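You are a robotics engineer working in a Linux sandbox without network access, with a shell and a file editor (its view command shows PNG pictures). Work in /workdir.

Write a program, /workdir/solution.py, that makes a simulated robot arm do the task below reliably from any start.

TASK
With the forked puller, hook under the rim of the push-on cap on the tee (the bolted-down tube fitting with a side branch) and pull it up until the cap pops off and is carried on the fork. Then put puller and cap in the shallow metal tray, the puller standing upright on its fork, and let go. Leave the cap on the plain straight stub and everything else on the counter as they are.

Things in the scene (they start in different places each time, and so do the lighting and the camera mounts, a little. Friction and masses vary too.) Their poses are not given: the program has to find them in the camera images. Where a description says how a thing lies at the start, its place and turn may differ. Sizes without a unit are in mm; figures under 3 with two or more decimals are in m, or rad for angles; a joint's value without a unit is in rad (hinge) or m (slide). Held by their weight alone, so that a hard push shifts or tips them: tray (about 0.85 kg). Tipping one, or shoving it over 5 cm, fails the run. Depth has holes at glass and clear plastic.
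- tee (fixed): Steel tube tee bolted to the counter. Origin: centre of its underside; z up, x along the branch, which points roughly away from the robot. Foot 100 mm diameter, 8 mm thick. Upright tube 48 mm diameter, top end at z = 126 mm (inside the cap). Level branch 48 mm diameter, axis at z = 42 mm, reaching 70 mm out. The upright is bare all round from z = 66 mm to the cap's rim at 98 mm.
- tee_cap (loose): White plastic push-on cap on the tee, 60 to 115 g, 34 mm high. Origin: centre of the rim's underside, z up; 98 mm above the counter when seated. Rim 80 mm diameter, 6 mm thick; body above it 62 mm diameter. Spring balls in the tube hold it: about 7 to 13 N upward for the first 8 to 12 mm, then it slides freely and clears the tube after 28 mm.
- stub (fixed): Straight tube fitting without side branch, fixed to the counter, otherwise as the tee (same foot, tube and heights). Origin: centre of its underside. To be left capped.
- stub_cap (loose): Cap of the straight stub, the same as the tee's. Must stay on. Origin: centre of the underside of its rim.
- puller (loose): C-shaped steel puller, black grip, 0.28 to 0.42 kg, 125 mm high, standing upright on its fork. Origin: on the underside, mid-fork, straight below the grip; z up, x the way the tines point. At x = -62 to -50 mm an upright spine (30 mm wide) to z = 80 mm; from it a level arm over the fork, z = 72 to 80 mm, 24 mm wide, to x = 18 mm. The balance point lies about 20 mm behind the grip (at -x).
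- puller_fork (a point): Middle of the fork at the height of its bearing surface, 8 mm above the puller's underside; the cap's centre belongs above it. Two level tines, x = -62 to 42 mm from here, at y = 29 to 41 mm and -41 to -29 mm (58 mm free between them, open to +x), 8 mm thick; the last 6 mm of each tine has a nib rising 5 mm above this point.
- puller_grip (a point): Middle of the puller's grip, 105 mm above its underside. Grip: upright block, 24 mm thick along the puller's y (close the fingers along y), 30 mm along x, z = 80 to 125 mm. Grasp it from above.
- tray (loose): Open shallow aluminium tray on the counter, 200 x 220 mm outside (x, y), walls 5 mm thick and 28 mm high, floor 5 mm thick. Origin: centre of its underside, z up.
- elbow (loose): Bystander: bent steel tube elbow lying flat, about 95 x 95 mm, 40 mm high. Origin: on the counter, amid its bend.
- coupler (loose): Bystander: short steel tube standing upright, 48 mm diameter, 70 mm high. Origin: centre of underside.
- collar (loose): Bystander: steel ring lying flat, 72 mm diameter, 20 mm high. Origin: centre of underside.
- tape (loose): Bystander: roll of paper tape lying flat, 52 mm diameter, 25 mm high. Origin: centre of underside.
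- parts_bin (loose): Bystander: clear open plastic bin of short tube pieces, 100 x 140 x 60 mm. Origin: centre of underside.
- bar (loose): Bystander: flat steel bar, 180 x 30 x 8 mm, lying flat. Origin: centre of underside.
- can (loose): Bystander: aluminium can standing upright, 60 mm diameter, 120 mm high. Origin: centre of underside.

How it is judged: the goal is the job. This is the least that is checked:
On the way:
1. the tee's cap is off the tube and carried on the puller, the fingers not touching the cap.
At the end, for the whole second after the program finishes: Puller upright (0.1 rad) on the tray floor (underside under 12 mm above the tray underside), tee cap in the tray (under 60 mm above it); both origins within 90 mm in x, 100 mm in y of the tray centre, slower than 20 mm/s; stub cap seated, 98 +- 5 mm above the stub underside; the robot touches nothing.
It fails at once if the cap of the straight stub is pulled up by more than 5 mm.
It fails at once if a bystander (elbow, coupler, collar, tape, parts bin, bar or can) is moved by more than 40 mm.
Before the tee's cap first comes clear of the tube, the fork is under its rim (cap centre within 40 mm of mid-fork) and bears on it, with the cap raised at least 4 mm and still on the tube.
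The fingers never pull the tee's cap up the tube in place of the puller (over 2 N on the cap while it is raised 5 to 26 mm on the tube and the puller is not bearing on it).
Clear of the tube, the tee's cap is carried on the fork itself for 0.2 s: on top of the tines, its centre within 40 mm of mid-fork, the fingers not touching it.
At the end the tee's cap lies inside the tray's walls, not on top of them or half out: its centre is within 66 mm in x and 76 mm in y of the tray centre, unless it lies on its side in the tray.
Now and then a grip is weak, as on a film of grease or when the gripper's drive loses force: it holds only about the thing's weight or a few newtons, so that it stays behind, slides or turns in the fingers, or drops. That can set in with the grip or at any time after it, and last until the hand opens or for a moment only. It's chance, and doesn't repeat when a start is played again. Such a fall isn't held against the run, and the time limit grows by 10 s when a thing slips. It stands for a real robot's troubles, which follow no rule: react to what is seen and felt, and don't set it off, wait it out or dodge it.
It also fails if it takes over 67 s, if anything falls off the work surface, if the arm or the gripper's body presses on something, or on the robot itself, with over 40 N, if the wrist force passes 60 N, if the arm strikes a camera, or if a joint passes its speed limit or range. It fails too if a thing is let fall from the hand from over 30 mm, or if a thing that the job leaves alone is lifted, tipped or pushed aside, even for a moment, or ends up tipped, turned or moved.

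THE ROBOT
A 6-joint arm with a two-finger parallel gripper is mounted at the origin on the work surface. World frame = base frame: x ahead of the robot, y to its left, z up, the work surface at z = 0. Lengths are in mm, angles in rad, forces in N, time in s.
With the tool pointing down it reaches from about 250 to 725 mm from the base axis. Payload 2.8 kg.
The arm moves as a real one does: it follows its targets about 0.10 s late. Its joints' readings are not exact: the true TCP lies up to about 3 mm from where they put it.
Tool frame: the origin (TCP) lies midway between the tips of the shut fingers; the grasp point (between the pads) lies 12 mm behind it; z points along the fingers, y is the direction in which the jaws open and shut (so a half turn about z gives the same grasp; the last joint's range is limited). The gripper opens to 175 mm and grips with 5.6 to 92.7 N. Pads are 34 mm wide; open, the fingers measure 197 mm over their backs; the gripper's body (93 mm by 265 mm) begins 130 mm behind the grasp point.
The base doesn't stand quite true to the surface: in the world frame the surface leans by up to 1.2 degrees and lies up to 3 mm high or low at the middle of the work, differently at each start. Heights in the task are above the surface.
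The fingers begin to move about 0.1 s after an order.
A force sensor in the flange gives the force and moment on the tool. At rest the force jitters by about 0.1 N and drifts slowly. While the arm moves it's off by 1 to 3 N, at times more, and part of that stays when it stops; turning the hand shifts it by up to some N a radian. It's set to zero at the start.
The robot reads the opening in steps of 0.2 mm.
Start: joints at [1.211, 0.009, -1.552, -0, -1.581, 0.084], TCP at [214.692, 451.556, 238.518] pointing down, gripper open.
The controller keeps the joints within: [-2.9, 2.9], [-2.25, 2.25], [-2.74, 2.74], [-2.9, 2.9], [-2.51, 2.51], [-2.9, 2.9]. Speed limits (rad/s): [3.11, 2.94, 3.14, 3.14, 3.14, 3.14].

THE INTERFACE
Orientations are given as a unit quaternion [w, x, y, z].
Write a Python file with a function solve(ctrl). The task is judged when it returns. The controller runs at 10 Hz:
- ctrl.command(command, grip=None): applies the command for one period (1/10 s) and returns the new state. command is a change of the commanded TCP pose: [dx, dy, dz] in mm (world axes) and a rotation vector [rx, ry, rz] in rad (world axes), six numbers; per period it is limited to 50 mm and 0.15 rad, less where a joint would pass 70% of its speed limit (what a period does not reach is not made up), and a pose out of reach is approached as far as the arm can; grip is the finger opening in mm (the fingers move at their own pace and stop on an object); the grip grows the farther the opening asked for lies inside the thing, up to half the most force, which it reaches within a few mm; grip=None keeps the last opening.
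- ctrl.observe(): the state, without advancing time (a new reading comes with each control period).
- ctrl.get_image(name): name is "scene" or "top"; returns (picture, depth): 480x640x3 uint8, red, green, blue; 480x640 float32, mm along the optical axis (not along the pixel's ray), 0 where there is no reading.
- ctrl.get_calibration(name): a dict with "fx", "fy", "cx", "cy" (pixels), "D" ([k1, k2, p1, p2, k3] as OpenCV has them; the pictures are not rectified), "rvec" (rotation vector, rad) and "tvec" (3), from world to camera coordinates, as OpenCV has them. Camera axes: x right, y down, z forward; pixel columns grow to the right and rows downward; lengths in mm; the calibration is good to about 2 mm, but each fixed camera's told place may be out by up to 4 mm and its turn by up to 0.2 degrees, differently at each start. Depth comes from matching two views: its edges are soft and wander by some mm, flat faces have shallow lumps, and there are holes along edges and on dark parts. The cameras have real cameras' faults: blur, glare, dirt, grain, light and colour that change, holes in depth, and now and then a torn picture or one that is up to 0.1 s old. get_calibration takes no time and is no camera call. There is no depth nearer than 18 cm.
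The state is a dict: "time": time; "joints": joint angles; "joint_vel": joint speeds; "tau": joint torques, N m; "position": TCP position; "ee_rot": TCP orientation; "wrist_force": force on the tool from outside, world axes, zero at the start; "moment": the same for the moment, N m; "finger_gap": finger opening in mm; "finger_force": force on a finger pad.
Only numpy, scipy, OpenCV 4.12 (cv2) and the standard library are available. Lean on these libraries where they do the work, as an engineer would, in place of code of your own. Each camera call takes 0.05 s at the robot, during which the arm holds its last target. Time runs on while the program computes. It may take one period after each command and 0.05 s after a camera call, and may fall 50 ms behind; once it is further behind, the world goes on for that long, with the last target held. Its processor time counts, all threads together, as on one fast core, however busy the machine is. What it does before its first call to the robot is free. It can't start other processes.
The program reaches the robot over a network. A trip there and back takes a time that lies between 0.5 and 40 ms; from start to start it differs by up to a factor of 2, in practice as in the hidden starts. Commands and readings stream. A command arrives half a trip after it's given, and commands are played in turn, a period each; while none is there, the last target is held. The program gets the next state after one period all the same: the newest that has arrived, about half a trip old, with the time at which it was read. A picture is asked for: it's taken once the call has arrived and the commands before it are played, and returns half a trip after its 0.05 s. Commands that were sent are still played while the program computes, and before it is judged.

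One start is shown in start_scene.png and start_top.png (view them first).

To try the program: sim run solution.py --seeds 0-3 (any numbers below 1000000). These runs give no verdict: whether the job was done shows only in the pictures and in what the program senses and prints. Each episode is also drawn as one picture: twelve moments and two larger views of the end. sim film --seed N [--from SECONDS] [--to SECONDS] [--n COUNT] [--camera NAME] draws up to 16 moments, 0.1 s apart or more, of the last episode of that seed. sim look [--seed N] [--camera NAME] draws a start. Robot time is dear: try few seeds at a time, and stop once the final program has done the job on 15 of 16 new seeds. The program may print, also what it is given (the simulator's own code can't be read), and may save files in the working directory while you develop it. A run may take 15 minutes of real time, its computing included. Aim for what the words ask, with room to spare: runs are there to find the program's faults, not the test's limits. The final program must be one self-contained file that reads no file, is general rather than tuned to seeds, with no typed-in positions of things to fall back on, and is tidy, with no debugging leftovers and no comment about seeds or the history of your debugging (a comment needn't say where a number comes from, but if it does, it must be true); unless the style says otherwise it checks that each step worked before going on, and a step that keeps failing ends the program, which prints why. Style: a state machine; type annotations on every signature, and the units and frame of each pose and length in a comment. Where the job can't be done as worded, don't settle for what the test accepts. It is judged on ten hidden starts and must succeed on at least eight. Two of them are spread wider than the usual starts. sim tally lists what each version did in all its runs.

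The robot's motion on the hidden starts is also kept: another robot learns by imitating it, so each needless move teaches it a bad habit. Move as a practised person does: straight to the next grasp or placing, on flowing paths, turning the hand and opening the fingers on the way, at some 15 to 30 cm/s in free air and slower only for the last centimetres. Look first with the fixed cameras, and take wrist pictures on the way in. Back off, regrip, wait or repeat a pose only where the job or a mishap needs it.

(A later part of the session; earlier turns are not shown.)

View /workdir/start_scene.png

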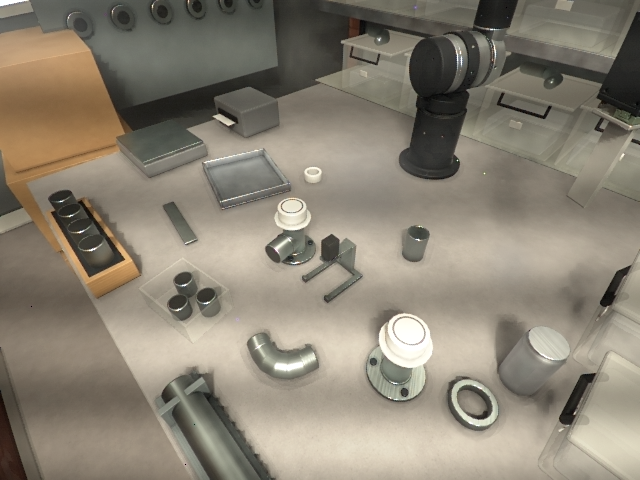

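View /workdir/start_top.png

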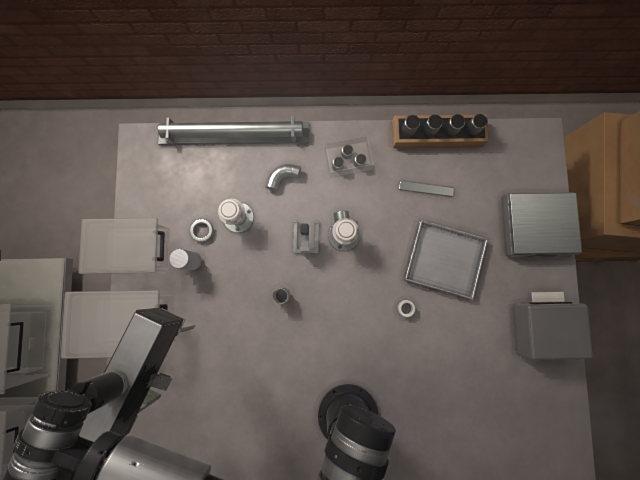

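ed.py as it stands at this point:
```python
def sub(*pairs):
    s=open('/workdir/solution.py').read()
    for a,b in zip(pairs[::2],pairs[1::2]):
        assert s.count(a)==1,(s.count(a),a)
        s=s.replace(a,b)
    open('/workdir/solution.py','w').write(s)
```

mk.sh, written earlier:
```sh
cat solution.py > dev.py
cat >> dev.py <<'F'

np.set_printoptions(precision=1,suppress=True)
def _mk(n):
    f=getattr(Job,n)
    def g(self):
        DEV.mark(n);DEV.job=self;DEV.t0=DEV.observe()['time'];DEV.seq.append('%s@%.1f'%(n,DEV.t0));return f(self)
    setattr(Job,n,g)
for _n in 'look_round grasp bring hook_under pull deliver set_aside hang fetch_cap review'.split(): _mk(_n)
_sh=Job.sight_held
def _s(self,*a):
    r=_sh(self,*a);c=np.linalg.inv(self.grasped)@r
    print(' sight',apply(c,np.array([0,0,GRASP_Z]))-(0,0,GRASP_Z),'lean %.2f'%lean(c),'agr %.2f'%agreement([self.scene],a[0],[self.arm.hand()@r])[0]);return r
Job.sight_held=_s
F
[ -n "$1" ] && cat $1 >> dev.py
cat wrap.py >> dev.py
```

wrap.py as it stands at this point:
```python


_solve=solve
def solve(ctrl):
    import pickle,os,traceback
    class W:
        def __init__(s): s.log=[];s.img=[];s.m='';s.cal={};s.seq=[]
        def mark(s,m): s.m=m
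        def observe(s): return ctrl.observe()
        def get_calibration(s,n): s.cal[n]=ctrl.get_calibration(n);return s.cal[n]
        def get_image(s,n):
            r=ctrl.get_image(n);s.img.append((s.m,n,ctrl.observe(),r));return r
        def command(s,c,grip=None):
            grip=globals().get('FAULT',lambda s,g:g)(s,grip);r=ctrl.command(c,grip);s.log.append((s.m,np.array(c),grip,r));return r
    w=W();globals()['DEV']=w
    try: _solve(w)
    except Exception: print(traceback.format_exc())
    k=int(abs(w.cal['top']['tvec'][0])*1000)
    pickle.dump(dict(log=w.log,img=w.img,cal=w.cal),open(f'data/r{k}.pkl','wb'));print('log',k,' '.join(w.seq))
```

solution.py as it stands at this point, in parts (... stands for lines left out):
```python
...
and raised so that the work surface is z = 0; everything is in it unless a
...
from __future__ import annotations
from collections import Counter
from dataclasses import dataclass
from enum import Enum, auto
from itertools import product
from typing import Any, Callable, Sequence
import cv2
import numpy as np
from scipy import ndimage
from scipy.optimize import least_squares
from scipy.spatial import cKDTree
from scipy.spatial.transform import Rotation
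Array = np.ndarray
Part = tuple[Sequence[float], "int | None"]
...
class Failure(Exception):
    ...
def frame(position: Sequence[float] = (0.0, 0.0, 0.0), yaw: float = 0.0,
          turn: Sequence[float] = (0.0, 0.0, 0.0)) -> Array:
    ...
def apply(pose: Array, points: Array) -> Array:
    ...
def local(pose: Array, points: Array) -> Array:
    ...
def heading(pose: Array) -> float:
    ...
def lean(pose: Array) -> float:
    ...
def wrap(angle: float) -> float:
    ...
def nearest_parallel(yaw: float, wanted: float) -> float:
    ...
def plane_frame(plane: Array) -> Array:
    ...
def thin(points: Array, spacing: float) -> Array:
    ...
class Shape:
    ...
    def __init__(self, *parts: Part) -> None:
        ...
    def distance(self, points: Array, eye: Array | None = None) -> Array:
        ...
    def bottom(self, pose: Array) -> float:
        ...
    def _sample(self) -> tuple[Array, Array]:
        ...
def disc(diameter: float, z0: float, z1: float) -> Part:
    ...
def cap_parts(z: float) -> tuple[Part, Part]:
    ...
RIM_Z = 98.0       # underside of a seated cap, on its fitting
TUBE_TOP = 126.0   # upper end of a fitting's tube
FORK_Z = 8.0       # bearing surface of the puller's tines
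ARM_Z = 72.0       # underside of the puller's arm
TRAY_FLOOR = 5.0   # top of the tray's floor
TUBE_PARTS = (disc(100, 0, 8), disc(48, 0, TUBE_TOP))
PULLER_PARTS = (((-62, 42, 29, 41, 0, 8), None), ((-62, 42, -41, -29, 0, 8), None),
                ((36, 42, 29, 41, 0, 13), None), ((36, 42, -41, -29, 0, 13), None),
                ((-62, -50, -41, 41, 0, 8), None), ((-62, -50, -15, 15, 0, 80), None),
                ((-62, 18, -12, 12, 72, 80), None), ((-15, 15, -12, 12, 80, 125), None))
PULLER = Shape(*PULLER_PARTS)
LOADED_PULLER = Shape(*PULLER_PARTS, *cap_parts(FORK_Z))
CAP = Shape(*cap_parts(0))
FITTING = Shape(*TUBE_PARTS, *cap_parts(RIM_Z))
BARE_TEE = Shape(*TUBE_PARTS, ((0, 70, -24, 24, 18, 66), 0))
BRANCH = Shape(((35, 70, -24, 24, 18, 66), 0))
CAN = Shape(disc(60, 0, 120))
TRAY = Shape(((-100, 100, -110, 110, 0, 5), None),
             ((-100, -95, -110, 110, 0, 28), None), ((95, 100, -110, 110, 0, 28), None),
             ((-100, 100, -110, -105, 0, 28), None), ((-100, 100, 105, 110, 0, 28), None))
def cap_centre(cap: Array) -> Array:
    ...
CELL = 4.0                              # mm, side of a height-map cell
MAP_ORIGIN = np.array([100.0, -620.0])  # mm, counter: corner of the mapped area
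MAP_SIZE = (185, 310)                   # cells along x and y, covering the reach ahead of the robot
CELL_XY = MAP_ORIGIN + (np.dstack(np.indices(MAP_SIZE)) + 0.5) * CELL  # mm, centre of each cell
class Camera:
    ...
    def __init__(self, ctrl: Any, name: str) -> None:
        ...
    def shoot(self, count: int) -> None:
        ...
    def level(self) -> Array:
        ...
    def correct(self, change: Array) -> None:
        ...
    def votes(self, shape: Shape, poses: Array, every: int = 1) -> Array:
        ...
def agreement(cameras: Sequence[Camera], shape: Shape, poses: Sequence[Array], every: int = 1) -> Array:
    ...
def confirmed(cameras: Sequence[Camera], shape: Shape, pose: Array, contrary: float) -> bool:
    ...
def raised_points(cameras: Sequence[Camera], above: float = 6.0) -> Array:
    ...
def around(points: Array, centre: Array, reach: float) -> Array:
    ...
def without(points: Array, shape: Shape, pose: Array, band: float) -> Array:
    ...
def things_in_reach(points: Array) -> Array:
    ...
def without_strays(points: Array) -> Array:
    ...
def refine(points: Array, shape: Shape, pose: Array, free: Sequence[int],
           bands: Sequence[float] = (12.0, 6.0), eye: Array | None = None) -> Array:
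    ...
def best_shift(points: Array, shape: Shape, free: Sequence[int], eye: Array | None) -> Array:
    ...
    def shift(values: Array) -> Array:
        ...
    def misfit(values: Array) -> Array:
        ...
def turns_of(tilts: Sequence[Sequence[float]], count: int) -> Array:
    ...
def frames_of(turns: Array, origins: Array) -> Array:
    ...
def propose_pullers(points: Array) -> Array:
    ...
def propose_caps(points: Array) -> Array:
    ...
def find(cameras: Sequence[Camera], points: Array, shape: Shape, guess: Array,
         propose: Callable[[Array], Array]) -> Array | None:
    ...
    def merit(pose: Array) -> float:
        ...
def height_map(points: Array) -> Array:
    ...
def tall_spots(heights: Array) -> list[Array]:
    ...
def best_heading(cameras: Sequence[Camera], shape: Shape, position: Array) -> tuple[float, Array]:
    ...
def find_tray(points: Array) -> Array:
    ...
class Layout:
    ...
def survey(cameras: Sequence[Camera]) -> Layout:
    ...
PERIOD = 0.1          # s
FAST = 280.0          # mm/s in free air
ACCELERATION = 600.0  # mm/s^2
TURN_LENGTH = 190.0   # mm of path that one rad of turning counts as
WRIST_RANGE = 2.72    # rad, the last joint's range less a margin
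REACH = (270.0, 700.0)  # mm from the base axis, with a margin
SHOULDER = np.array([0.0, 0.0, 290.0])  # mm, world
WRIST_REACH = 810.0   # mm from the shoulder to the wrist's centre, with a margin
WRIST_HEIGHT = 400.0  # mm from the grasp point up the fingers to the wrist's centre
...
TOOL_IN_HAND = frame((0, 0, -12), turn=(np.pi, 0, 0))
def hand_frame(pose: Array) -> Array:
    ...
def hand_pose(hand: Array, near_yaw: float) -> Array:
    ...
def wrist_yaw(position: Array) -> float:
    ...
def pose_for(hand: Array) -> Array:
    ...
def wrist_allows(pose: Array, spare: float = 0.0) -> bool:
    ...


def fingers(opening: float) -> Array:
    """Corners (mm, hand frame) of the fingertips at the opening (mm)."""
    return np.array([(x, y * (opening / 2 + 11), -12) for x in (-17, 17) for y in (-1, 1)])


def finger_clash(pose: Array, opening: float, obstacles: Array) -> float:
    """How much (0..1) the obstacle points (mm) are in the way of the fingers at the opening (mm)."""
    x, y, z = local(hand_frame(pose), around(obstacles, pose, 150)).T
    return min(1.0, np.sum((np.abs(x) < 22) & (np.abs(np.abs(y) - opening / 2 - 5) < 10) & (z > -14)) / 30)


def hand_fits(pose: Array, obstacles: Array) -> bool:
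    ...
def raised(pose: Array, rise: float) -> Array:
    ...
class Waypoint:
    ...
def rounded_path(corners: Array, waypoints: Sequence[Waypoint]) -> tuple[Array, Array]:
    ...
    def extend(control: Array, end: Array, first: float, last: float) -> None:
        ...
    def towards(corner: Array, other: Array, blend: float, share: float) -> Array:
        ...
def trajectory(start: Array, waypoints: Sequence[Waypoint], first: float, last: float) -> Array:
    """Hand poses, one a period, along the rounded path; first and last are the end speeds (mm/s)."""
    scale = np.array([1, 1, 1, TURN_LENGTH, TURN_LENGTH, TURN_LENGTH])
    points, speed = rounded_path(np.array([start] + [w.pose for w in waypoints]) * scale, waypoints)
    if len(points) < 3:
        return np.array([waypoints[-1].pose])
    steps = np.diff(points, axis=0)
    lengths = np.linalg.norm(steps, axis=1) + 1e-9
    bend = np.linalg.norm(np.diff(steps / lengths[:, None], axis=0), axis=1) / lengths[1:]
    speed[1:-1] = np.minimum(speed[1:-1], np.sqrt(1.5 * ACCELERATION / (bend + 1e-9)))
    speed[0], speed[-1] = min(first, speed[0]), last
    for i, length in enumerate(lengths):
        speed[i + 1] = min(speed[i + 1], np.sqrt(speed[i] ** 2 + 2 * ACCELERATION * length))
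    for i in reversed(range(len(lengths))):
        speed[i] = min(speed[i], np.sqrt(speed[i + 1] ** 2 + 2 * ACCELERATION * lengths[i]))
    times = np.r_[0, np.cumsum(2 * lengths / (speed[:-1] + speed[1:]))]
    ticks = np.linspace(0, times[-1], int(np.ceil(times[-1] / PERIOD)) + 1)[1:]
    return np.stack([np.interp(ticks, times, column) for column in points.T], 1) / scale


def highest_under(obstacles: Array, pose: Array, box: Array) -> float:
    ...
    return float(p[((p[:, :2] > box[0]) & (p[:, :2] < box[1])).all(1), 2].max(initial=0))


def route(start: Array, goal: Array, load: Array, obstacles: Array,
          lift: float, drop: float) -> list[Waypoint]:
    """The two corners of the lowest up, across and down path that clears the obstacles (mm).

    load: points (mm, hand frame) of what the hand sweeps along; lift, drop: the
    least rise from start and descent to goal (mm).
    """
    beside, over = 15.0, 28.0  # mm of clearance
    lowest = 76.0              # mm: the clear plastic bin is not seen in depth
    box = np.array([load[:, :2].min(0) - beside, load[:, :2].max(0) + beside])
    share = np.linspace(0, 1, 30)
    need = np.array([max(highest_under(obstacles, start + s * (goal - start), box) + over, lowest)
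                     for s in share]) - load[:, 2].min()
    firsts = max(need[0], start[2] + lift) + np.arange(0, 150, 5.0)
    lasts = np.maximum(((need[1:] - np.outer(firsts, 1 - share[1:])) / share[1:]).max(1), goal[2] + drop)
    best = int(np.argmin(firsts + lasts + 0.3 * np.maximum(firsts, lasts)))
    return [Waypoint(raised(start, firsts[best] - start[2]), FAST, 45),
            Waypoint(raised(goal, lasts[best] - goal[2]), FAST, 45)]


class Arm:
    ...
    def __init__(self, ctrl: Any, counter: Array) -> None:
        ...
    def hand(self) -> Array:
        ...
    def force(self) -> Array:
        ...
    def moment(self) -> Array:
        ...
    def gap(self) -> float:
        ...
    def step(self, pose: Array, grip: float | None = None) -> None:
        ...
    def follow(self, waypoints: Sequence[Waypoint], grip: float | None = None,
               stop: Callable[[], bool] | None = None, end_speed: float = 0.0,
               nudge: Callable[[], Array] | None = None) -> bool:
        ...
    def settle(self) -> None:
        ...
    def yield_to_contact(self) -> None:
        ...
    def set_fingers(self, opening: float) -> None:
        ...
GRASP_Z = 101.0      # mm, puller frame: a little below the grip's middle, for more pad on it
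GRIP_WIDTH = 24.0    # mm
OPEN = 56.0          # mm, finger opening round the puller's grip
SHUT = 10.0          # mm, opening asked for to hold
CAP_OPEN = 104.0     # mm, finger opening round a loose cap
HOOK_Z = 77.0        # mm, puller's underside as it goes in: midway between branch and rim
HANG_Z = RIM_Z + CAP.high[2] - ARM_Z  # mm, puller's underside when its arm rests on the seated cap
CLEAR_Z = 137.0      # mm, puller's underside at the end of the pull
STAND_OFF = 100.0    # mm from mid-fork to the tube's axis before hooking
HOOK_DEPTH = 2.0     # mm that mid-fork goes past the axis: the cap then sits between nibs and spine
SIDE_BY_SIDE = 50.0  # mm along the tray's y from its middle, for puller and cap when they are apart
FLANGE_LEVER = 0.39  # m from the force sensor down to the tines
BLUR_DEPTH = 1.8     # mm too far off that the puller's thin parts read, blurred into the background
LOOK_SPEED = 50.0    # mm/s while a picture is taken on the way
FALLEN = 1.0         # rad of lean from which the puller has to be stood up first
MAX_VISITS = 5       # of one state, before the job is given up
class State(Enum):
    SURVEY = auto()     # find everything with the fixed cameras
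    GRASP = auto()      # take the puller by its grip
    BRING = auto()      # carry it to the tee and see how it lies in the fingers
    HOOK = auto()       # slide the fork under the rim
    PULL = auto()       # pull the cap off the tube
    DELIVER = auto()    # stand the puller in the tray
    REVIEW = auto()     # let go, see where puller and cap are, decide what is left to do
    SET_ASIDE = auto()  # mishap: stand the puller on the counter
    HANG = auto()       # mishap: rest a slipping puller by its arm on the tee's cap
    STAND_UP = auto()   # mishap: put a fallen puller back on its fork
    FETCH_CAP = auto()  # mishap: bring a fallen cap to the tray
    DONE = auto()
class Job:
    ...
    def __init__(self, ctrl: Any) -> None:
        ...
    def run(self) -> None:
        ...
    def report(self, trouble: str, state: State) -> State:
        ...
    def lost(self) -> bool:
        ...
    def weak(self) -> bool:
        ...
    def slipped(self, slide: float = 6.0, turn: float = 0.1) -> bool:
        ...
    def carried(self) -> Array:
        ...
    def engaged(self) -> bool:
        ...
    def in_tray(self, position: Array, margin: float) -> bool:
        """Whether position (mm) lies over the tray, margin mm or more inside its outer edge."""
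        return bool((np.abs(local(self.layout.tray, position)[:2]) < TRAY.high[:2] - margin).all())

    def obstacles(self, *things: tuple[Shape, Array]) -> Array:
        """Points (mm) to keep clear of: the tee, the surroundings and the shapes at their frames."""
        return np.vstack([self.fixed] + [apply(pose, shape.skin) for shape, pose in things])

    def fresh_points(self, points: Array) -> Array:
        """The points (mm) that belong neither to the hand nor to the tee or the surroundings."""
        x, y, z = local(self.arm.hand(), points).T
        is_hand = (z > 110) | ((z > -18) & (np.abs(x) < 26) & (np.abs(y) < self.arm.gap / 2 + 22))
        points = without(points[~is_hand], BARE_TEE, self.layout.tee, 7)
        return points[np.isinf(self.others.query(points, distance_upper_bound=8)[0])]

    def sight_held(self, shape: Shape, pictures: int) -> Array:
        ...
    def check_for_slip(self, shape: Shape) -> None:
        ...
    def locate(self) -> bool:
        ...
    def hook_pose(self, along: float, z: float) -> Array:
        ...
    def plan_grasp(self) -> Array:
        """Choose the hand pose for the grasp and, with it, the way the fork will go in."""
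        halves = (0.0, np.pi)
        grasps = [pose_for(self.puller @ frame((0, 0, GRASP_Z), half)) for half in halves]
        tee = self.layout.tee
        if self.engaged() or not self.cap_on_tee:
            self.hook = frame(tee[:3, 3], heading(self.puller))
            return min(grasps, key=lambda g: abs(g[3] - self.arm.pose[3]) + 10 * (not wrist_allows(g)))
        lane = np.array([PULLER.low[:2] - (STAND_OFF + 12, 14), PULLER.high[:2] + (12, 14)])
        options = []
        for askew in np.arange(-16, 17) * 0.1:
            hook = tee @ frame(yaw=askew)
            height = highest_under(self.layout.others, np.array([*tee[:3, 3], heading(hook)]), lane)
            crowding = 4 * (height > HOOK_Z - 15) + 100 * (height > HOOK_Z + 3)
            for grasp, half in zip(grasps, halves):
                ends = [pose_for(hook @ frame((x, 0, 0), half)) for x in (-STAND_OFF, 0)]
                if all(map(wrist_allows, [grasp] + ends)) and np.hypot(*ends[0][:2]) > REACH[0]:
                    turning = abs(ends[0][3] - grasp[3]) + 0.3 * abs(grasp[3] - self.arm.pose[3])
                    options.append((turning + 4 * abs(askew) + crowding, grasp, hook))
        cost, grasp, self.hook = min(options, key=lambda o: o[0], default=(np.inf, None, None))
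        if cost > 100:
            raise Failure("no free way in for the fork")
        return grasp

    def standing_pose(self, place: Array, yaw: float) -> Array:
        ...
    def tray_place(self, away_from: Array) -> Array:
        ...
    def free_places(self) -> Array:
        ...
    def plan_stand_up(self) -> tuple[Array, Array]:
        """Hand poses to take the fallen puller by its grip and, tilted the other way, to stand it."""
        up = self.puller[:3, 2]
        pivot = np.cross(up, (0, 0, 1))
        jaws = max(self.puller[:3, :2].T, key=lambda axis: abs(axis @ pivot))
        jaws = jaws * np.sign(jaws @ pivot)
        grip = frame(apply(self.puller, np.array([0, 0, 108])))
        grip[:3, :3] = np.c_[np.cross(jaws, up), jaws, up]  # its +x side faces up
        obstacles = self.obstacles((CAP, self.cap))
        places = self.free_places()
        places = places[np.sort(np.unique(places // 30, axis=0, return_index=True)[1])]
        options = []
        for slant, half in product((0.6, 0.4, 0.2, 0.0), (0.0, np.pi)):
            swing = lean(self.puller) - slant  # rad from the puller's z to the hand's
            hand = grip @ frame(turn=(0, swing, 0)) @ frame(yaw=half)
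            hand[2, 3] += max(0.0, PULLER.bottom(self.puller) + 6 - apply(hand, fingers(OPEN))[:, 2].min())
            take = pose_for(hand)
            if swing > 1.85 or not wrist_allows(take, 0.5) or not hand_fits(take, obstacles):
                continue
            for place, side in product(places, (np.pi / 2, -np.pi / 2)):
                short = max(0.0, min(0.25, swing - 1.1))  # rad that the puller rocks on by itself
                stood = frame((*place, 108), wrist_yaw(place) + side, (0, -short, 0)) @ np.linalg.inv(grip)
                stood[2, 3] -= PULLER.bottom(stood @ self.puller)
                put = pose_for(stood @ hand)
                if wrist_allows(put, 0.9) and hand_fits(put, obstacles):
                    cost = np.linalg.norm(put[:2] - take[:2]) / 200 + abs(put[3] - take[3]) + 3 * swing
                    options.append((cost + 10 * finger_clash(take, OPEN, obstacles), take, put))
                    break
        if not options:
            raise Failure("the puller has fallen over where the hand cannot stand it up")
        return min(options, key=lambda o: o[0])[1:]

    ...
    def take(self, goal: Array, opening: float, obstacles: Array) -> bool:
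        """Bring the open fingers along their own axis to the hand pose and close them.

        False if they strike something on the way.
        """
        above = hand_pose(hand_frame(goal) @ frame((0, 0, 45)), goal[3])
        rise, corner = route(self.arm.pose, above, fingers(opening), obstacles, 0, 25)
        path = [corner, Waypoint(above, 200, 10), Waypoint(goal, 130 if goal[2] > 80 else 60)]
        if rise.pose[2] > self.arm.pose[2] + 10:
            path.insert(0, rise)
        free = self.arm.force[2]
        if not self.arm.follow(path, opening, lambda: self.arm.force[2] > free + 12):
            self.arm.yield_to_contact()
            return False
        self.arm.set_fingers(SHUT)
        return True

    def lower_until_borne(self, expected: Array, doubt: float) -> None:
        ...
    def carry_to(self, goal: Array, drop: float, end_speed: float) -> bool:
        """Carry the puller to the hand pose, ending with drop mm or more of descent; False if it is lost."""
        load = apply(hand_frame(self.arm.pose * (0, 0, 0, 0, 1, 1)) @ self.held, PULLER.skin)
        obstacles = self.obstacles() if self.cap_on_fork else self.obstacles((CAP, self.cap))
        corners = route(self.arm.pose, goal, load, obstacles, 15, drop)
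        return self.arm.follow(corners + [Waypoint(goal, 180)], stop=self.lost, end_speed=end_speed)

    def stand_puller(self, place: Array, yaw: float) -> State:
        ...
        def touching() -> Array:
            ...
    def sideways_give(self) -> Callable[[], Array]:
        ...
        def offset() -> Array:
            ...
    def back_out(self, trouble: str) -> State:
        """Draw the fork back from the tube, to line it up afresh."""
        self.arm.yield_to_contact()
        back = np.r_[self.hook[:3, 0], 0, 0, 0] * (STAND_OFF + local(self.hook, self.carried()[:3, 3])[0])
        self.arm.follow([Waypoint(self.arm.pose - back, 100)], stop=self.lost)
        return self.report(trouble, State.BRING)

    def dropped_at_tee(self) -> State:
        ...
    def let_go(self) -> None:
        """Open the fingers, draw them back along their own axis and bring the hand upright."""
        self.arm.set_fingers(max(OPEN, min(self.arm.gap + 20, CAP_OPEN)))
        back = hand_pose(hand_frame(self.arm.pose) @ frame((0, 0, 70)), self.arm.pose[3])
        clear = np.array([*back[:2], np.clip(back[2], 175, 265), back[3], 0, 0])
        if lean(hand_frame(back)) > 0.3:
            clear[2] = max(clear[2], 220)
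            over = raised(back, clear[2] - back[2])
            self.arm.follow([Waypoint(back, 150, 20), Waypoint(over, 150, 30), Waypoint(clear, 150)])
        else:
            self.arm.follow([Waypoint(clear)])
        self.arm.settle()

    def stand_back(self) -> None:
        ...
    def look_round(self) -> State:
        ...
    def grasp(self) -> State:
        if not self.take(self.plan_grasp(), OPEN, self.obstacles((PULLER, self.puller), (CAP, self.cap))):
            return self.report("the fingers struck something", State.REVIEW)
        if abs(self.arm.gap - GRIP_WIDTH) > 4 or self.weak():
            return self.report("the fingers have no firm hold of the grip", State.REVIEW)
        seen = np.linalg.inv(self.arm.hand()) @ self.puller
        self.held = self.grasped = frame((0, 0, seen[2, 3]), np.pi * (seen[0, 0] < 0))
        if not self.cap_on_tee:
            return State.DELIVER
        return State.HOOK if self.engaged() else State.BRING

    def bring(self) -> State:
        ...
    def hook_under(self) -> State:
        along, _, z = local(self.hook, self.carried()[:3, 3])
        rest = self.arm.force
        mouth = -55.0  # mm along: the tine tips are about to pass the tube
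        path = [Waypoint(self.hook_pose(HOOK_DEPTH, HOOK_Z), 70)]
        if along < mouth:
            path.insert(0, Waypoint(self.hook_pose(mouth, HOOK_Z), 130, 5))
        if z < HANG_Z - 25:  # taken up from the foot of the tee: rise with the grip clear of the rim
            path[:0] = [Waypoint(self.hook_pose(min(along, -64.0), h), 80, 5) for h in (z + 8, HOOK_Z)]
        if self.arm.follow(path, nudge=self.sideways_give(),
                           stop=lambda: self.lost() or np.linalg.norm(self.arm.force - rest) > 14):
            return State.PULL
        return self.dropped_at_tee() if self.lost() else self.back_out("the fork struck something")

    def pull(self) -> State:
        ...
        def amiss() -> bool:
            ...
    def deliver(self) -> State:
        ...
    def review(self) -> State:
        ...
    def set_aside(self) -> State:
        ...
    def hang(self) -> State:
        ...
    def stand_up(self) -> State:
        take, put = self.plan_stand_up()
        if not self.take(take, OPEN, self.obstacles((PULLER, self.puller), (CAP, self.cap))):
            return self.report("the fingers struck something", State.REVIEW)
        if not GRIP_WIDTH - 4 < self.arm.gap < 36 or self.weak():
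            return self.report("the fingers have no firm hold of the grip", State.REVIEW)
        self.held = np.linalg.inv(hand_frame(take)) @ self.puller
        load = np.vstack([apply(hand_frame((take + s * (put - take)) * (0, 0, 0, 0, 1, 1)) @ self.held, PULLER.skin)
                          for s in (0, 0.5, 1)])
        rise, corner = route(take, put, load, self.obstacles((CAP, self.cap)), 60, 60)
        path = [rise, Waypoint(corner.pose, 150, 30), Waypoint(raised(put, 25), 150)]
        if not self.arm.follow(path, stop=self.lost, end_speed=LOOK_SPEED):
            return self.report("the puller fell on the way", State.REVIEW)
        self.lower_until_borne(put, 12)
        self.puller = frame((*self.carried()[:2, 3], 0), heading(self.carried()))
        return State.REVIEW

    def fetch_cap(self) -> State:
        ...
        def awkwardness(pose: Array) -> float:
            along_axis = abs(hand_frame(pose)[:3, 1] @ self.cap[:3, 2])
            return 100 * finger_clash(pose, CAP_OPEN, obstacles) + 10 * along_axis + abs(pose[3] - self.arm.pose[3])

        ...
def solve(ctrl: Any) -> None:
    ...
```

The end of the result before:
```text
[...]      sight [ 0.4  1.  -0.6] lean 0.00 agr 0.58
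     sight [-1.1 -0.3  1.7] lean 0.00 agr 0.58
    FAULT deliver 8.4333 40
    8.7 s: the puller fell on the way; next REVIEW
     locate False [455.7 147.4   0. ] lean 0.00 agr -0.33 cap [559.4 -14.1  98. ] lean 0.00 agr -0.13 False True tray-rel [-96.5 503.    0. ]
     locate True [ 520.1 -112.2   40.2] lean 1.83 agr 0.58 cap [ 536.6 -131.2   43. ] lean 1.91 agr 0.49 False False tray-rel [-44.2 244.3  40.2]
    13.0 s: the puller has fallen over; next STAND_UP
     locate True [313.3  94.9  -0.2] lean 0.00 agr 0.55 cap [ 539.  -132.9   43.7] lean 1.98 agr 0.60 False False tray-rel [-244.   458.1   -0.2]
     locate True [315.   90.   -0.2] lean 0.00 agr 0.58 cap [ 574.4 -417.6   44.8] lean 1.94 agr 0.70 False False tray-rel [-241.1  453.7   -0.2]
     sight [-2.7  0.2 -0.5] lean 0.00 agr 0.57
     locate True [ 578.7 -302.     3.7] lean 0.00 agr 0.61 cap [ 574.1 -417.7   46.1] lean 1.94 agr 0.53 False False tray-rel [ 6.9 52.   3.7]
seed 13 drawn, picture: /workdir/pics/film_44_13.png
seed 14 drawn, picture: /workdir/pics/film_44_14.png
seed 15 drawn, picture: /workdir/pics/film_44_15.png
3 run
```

```bash
cd /workdir; sim film --seed 8 --from 7.5 --to 9.4 --n 8; sim film --seed 13 --from 9.5 --to 12.6 --n 12; ls -t pics | head -3
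```

View /workdir/pics/film_44_15.png

```text
picture: /workdir/pics/part_0_8.png
picture: /workdir/pics/part_1_13.png
part_1_13.png
part_0_8.png
film_44_15.png
```

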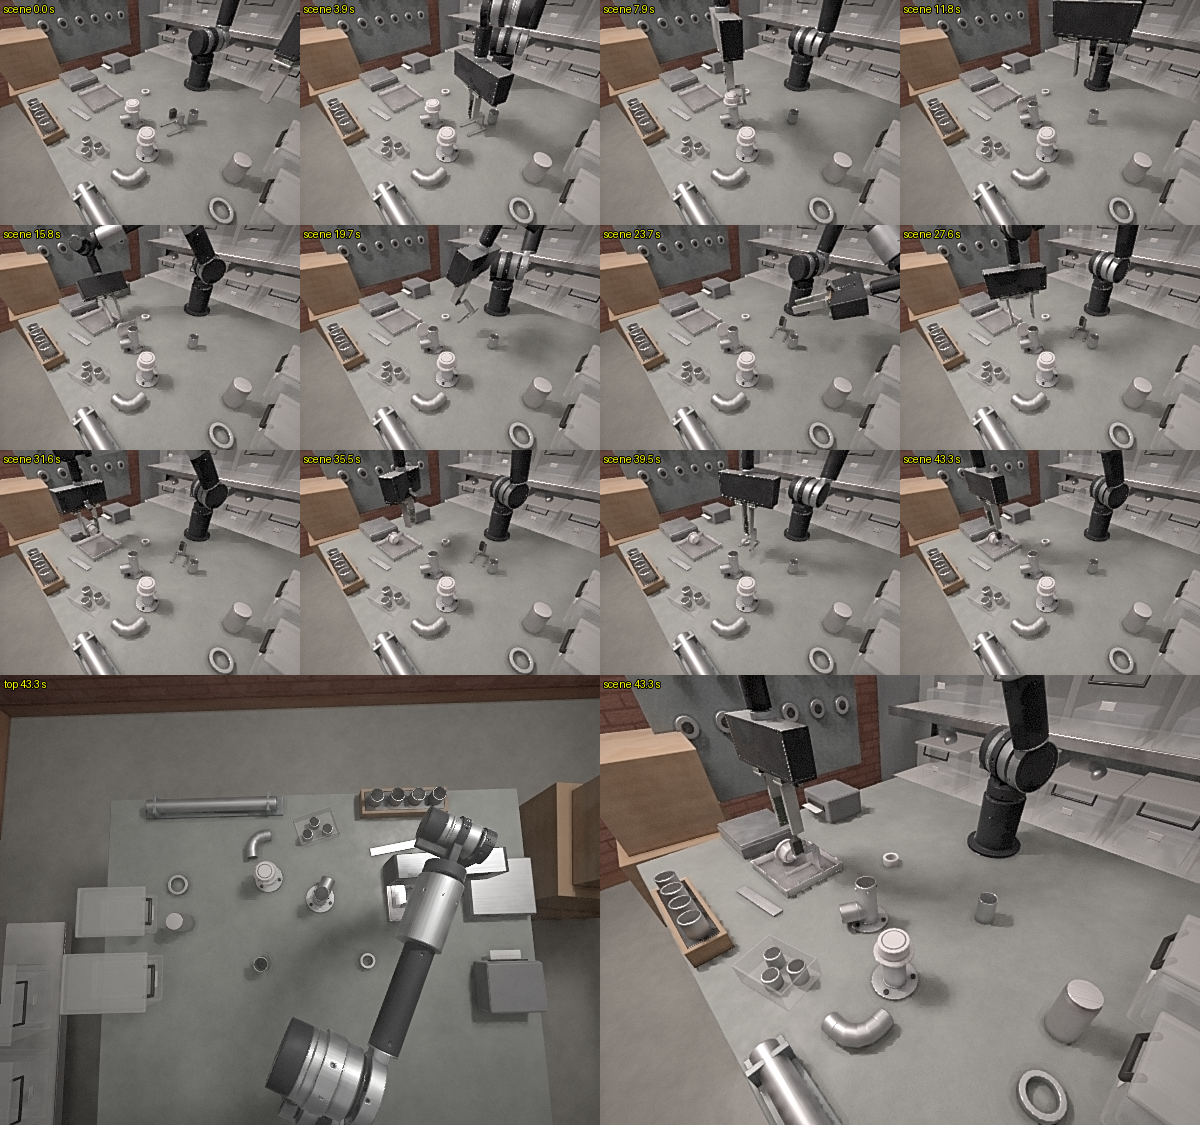

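View /workdir/pics/part_0_8.png

View /workdir/pics/part_1_13.png

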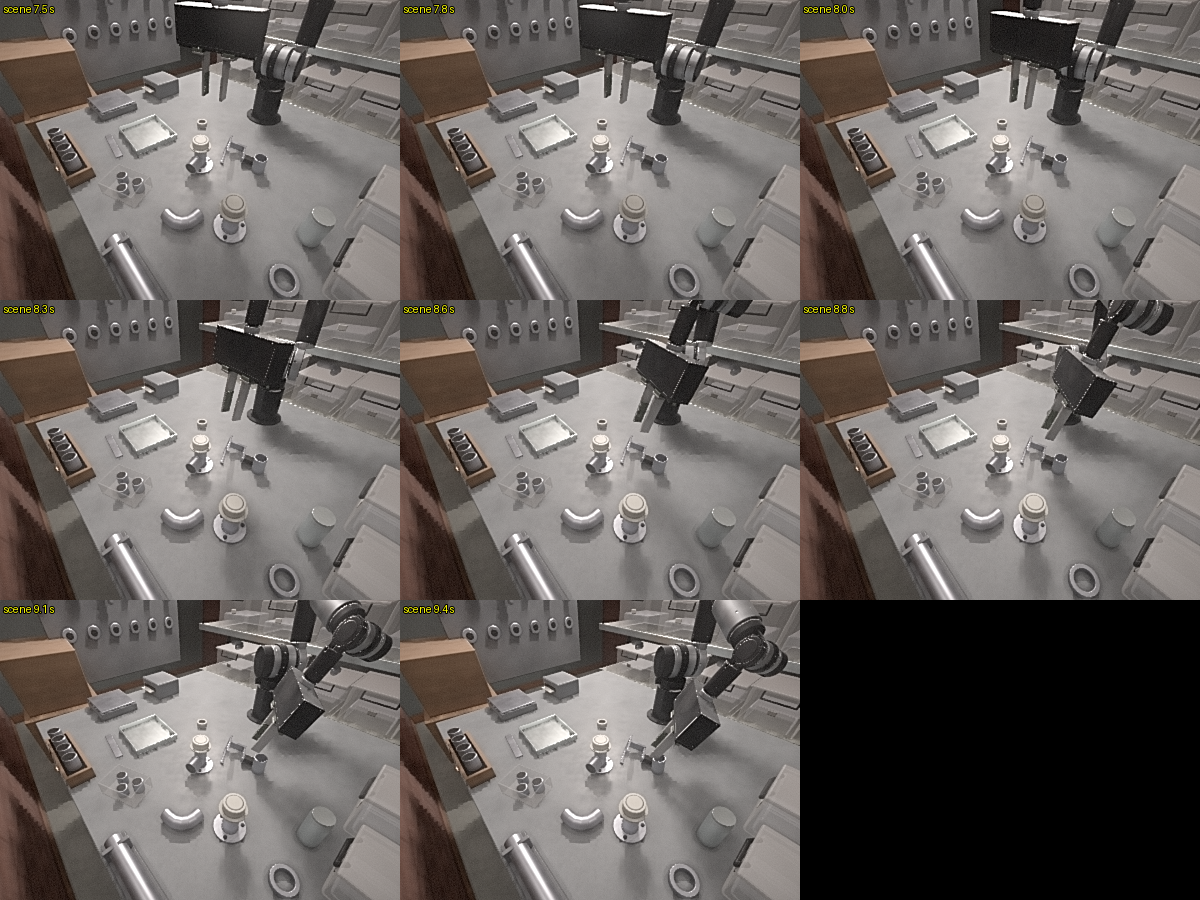

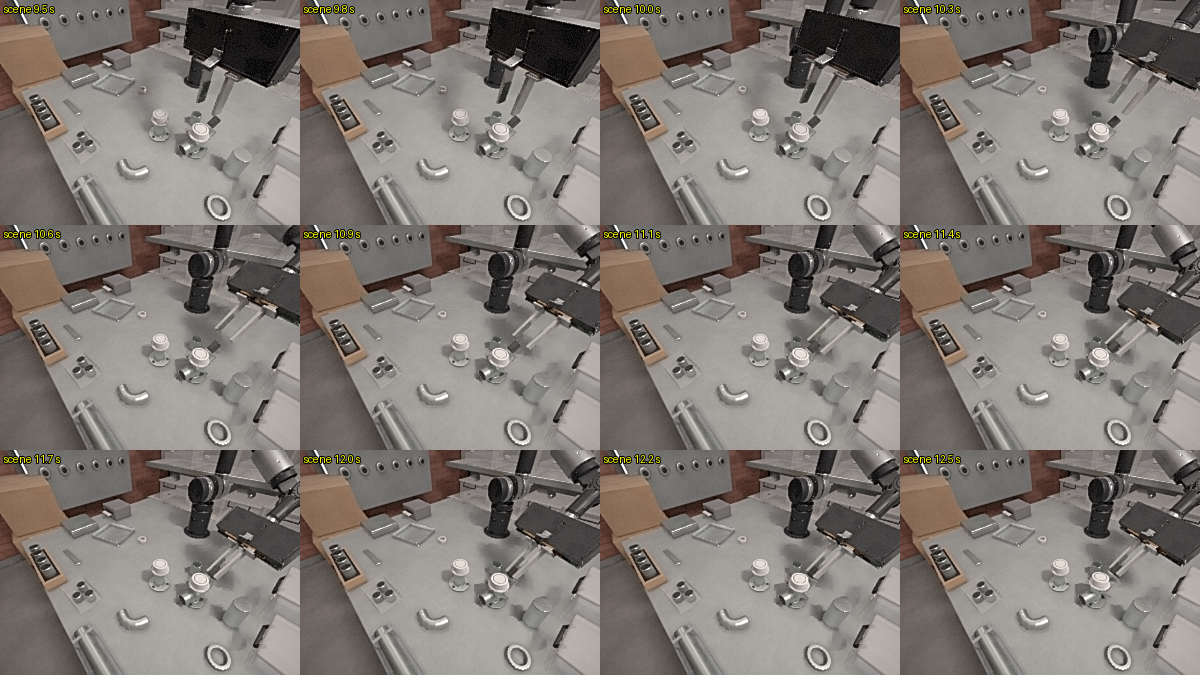

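```bash
cd /workdir; python3 - <<'E'
from ed import sub
sub("scale = np.array([1, 1, 1, TURN_LENGTH, TURN_LENGTH, TURN_LENGTH])","scale = np.array([1, 1, 1, TURN_LENGTH, WRIST_HEIGHT, WRIST_HEIGHT])",
'''    """How much (0..1) the obstacle points (mm) are in the way of the fingers at the opening (mm)."""
    x, y, z = local(hand_frame(pose), around(obstacles, pose, 150)).T
    return min(1.0, np.sum((np.abs(x) < 22) & (np.abs(np.abs(y) - opening / 2 - 5) < 10) & (z > -14)) / 30)
''','''    """How many obstacle points (mm) are in the way of the fingers at the opening (mm)."""
    x, y, z = local(hand_frame(pose), around(obstacles, pose, 150)).T
    return int(np.sum((np.abs(x) < 24) & (np.abs(np.abs(y) - opening / 2 - 5) < 12) & (z > -15)))
''',"obstacles: Array) -> float:\n    \"\"\"How many","obstacles: Array) -> int:\n    \"\"\"How many",
"100 * finger_clash(pose, CAP_OPEN, obstacles)","2 * finger_clash(pose, CAP_OPEN, obstacles)",
"product((0.6, 0.4, 0.2, 0.0), (0.0, np.pi))","product((0.9, 0.7, 0.5, 0.3, 0.15, 0.0), (0.0, np.pi))",
'''            if swing > 1.85 or not wrist_allows(take, 0.5) or not hand_fits(take, obstacles):
''','''            clash = finger_clash(take, OPEN, obstacles)
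            if swing > 1.85 or clash > 8 or not wrist_allows(take, 0.5) or not hand_fits(take, obstacles):
''',
'''                    cost = np.linalg.norm(put[:2] - take[:2]) / 200 + abs(put[3] - take[3]) + 3 * swing
                    options.append((cost + 10 * finger_clash(take, OPEN, obstacles), take, put))
''','''                    effort = np.linalg.norm(put[:2] - take[:2]) / 200 + abs(put[3] - take[3])
                    options.append((effort + swing ** 2 + 2 * slant ** 2 + 2 * clash, take, put))
''',
'''        rise, corner = route(self.arm.pose, above, fingers(opening), obstacles, 0, 25)
        path = [corner, Waypoint(above, 200, 10), Waypoint(goal, 130 if goal[2] > 80 else 60)]
''','''        tilt = hand_frame(goal * (0, 0, 0, 0, 1, 1))
        load = apply(tilt, np.vstack([fingers(opening), fingers(opening) + (0, 0, 60)]))
        rise, corner = route(self.arm.pose, above, load, obstacles, 0, 25)
        plain = goal[2] > 80 and lean(tilt) < 0.1
        path = [corner, Waypoint(above, 200, 10), Waypoint(goal, 130 if plain else 40)]
''',
'''        """Draw the fork back from the tube, to line it up afresh."""
        self.arm.yield_to_contact()
        back = np.r_[self.hook[:3, 0], 0, 0, 0] * (STAND_OFF + local(self.hook, self.carried()[:3, 3])[0])
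        self.arm.follow([Waypoint(self.arm.pose - back, 100)], stop=self.lost)
        return self.report(trouble, State.BRING)
''','''        """Draw the fork back from the tube along its tines, to line it up afresh."""
        self.arm.yield_to_contact()
        rest = self.arm.force
        back = np.r_[self.carried()[:3, 0], 0, 0, 0] * (STAND_OFF + local(self.hook, self.carried()[:3, 3])[0])
        back[2] = min(back[2], 0)
        if self.arm.follow([Waypoint(raised(self.arm.pose - back, 2), 35)],
                           stop=lambda: self.lost() or np.linalg.norm(self.arm.force - rest) > 22):
            return self.report(trouble, State.BRING)
        self.arm.yield_to_contact()
        self.puller = self.carried()
        return self.report(trouble + " and does not come free", State.REVIEW)
''',
"        return State.HOOK if self.engaged() else State.BRING\n","        if not self.engaged():\n            return State.BRING\n        return State.HOOK if lean(self.puller) < 0.3 else self.back_out(\"the fork is askew on the tube\")\n",
"path = [Waypoint(self.hook_pose(HOOK_DEPTH, HOOK_Z), 70)]","path = [Waypoint(self.hook_pose(HOOK_DEPTH, HOOK_Z), 70 if along < mouth else 35)]",
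"Waypoint(corner.pose, 150, 30), Waypoint(raised(put, 25), 150)]","Waypoint(corner.pose, 230, 30), Waypoint(raised(put, 25), 150)]",
"Waypoint(over, 150, 30), Waypoint(clear, 150)]","Waypoint(over, 150, 30), Waypoint(clear, 230)]",
'''        load = apply(hand_frame(self.arm.pose * (0, 0, 0, 0, 1, 1)) @ self.held, PULLER.skin)
''','''        load = self.swept(self.arm.pose, goal)
''',
'''        load = np.vstack([apply(hand_frame((take + s * (put - take)) * (0, 0, 0, 0, 1, 1)) @ self.held, PULLER.skin)
                          for s in (0, 0.5, 1)])
        rise, corner = route(take, put, load,''','''        rise, corner = route(take, put, self.swept(take, put),''',
'''    def fresh_points(''','''    def swept(self, start: Array, goal: Array) -> Array:
        """Points (mm, the hand's level frame) that the held puller passes as the hand tilts between two poses."""
        tilts = np.linspace(start, goal, 3) * (0, 0, 0, 0, 1, 1)
        return np.vstack([apply(hand_frame(tilt) @ self.held, PULLER.skin) for tilt in tilts])

    def fresh_points(''',
"load: points (mm, hand frame) of","load: points (mm, the hand's level frame) of",
'''        if self.engaged() or not self.cap_on_tee:
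            self.hook = frame(tee[:3, 3], heading(self.puller))
''','''        if self.engaged() or not self.cap_on_tee:
            self.hook = frame(tee[:3, 3], heading(self.puller))
''')
s=open('/workdir/wrap.py').read().replace("img=w.img,","img=w.img[:24],");open('/workdir/wrap.py','w').write(s)
E
rm -f data/r70148.pkl; sh mk.sh fault.py; (sim run dev.py --seeds 8;  sim run dev.py --seeds 13-14) | grep -v -e printed
```

```text
seed 8: ran (8.72 s, 1.01 s of it while the program computed)
  peaks (forces smoothed over 0.04 s; joint_speed as a share of its limit): {'wrist_N': 5.45, 'joint_speed': 0.22}
    FAULT bring 5.2083 40
    5.5 s: the puller left the fingers; next REVIEW
     locate True [414.6  79.6  40.7] lean 1.81 agr 0.77 cap [514.3  47.2 100.6] lean 0.09 agr 0.61 True False tray-rel [ 182.5 -337.2   40.7]
    7.4 s: the puller has fallen over; next STAND_UP
    Giving up: the puller has fallen over where the hand cannot stand it up
    log 47121 look_round@0.0 grasp@0.7 bring@4.2 review@5.5 stand_up@7.4
seed 8 drawn, picture: /workdir/pics/film_45_8.png
1 run
seed 13: ran (39.73 s, 1.15 s of it while the program computed)
  peaks (forces smoothed over 0.04 s; joint_speed as a share of its limit): {'wrist_N': 40.54, 'joint_speed': 0.39}
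     sight [0.3 1.8 0.3] lean 0.00 agr 0.51
    FAULT hook_under 7.9 40
    8.2 s: the puller slid out of the fingers; next REVIEW
     locate True [497.7 310.2  74.5] lean 0.92 agr 0.33 cap [484.5 313.9  99.5] lean 0.02 agr 0.79 True False tray-rel [272.5 632.2  74.5]
    13.6 s: the fork is askew on the tube and does not come free; next REVIEW
     locate True [497.  310.2  69.7] lean 0.87 agr 0.40 cap [483.8 313.8 100.5] lean 0.05 agr 0.77 True False tray-rel [272.6 632.4  69.7]
    20.8 s: the fork is askew on the tube and does not come free; next REVIEW
     locate True [496.5 309.7  69.8] lean 0.87 agr 0.42 cap [485.1 313.6 100.7] lean 0.08 agr 0.75 True False tray-rel [269.6 632.7  69.8]
    27.9 s: the fork is askew on the tube and does not come free; next REVIEW
     locate True [495.6 309.6  71. ] lean 0.87 agr 0.40 cap [485.4 313.8 100.8] lean 0.08 agr 0.75 True False tray-rel [266.2 634.4  71. ]
    34.9 s: the fork is askew on the tube and does not come free; next REVIEW
     locate True [496.1 308.8  70. ] lean 0.87 agr 0.42 cap [484.6 313.9 100.9] lean 0.06 agr 0.75 True False tray-rel [268.8 631.9  70. ]
    Giving up: step GRASP keeps failing
    log 78152 look_round@0.1 grasp@0.8 bring@4.0 hook_under@6.9 review@8.2 grasp@9.8 review@13.6 grasp@17.1 review@20.8 grasp@24.2 review@27.9 grasp@31.2 review@34.9
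seed 14: ran (18.75 s, 1.27 s of it while the program computed)
  peaks (forces smoothed over 0.04 s; joint_speed as a share of its limit): {'wrist_N': 32.7, 'joint_speed': 0.46}
     sight [ 0.4 -0.5  1. ] lean 0.00 agr 0.41
    FAULT pull 8.075 40
     sight [-0.1  0.8  1.9] lean 0.00 agr 0.51
    8.5 s: the puller fell on the way; next REVIEW
     locate True [563.6 202.1  74.4] lean 0.85 agr 0.41 cap [556.1 197.3 104.1] lean 0.17 agr 0.67 True False tray-rel [ 76.2 574.4  74.4]
    13.7 s: the fork is askew on the tube and does not come free; next REVIEW
     locate True [500.  255.   66.3] lean 1.61 agr 0.75 cap [554.7 196.4 112.7] lean 0.04 agr 0.71 True False tray-rel [ 15.6 629.8  66.3]
    17.4 s: the puller has fallen over; next STAND_UP
    Giving up: the puller has fallen over where the hand cannot stand it up
    log 73917 look_round@0.0 grasp@0.6 bring@3.7 hook_under@5.7 pull@7.1 deliver@8.3 review@8.5 grasp@9.8 review@13.7 stand_up@17.4
seed 13 drawn, picture: /workdir/pics/film_47_13.png
seed 14 drawn, picture: /workdir/pics/film_47_14.png
2 run
```

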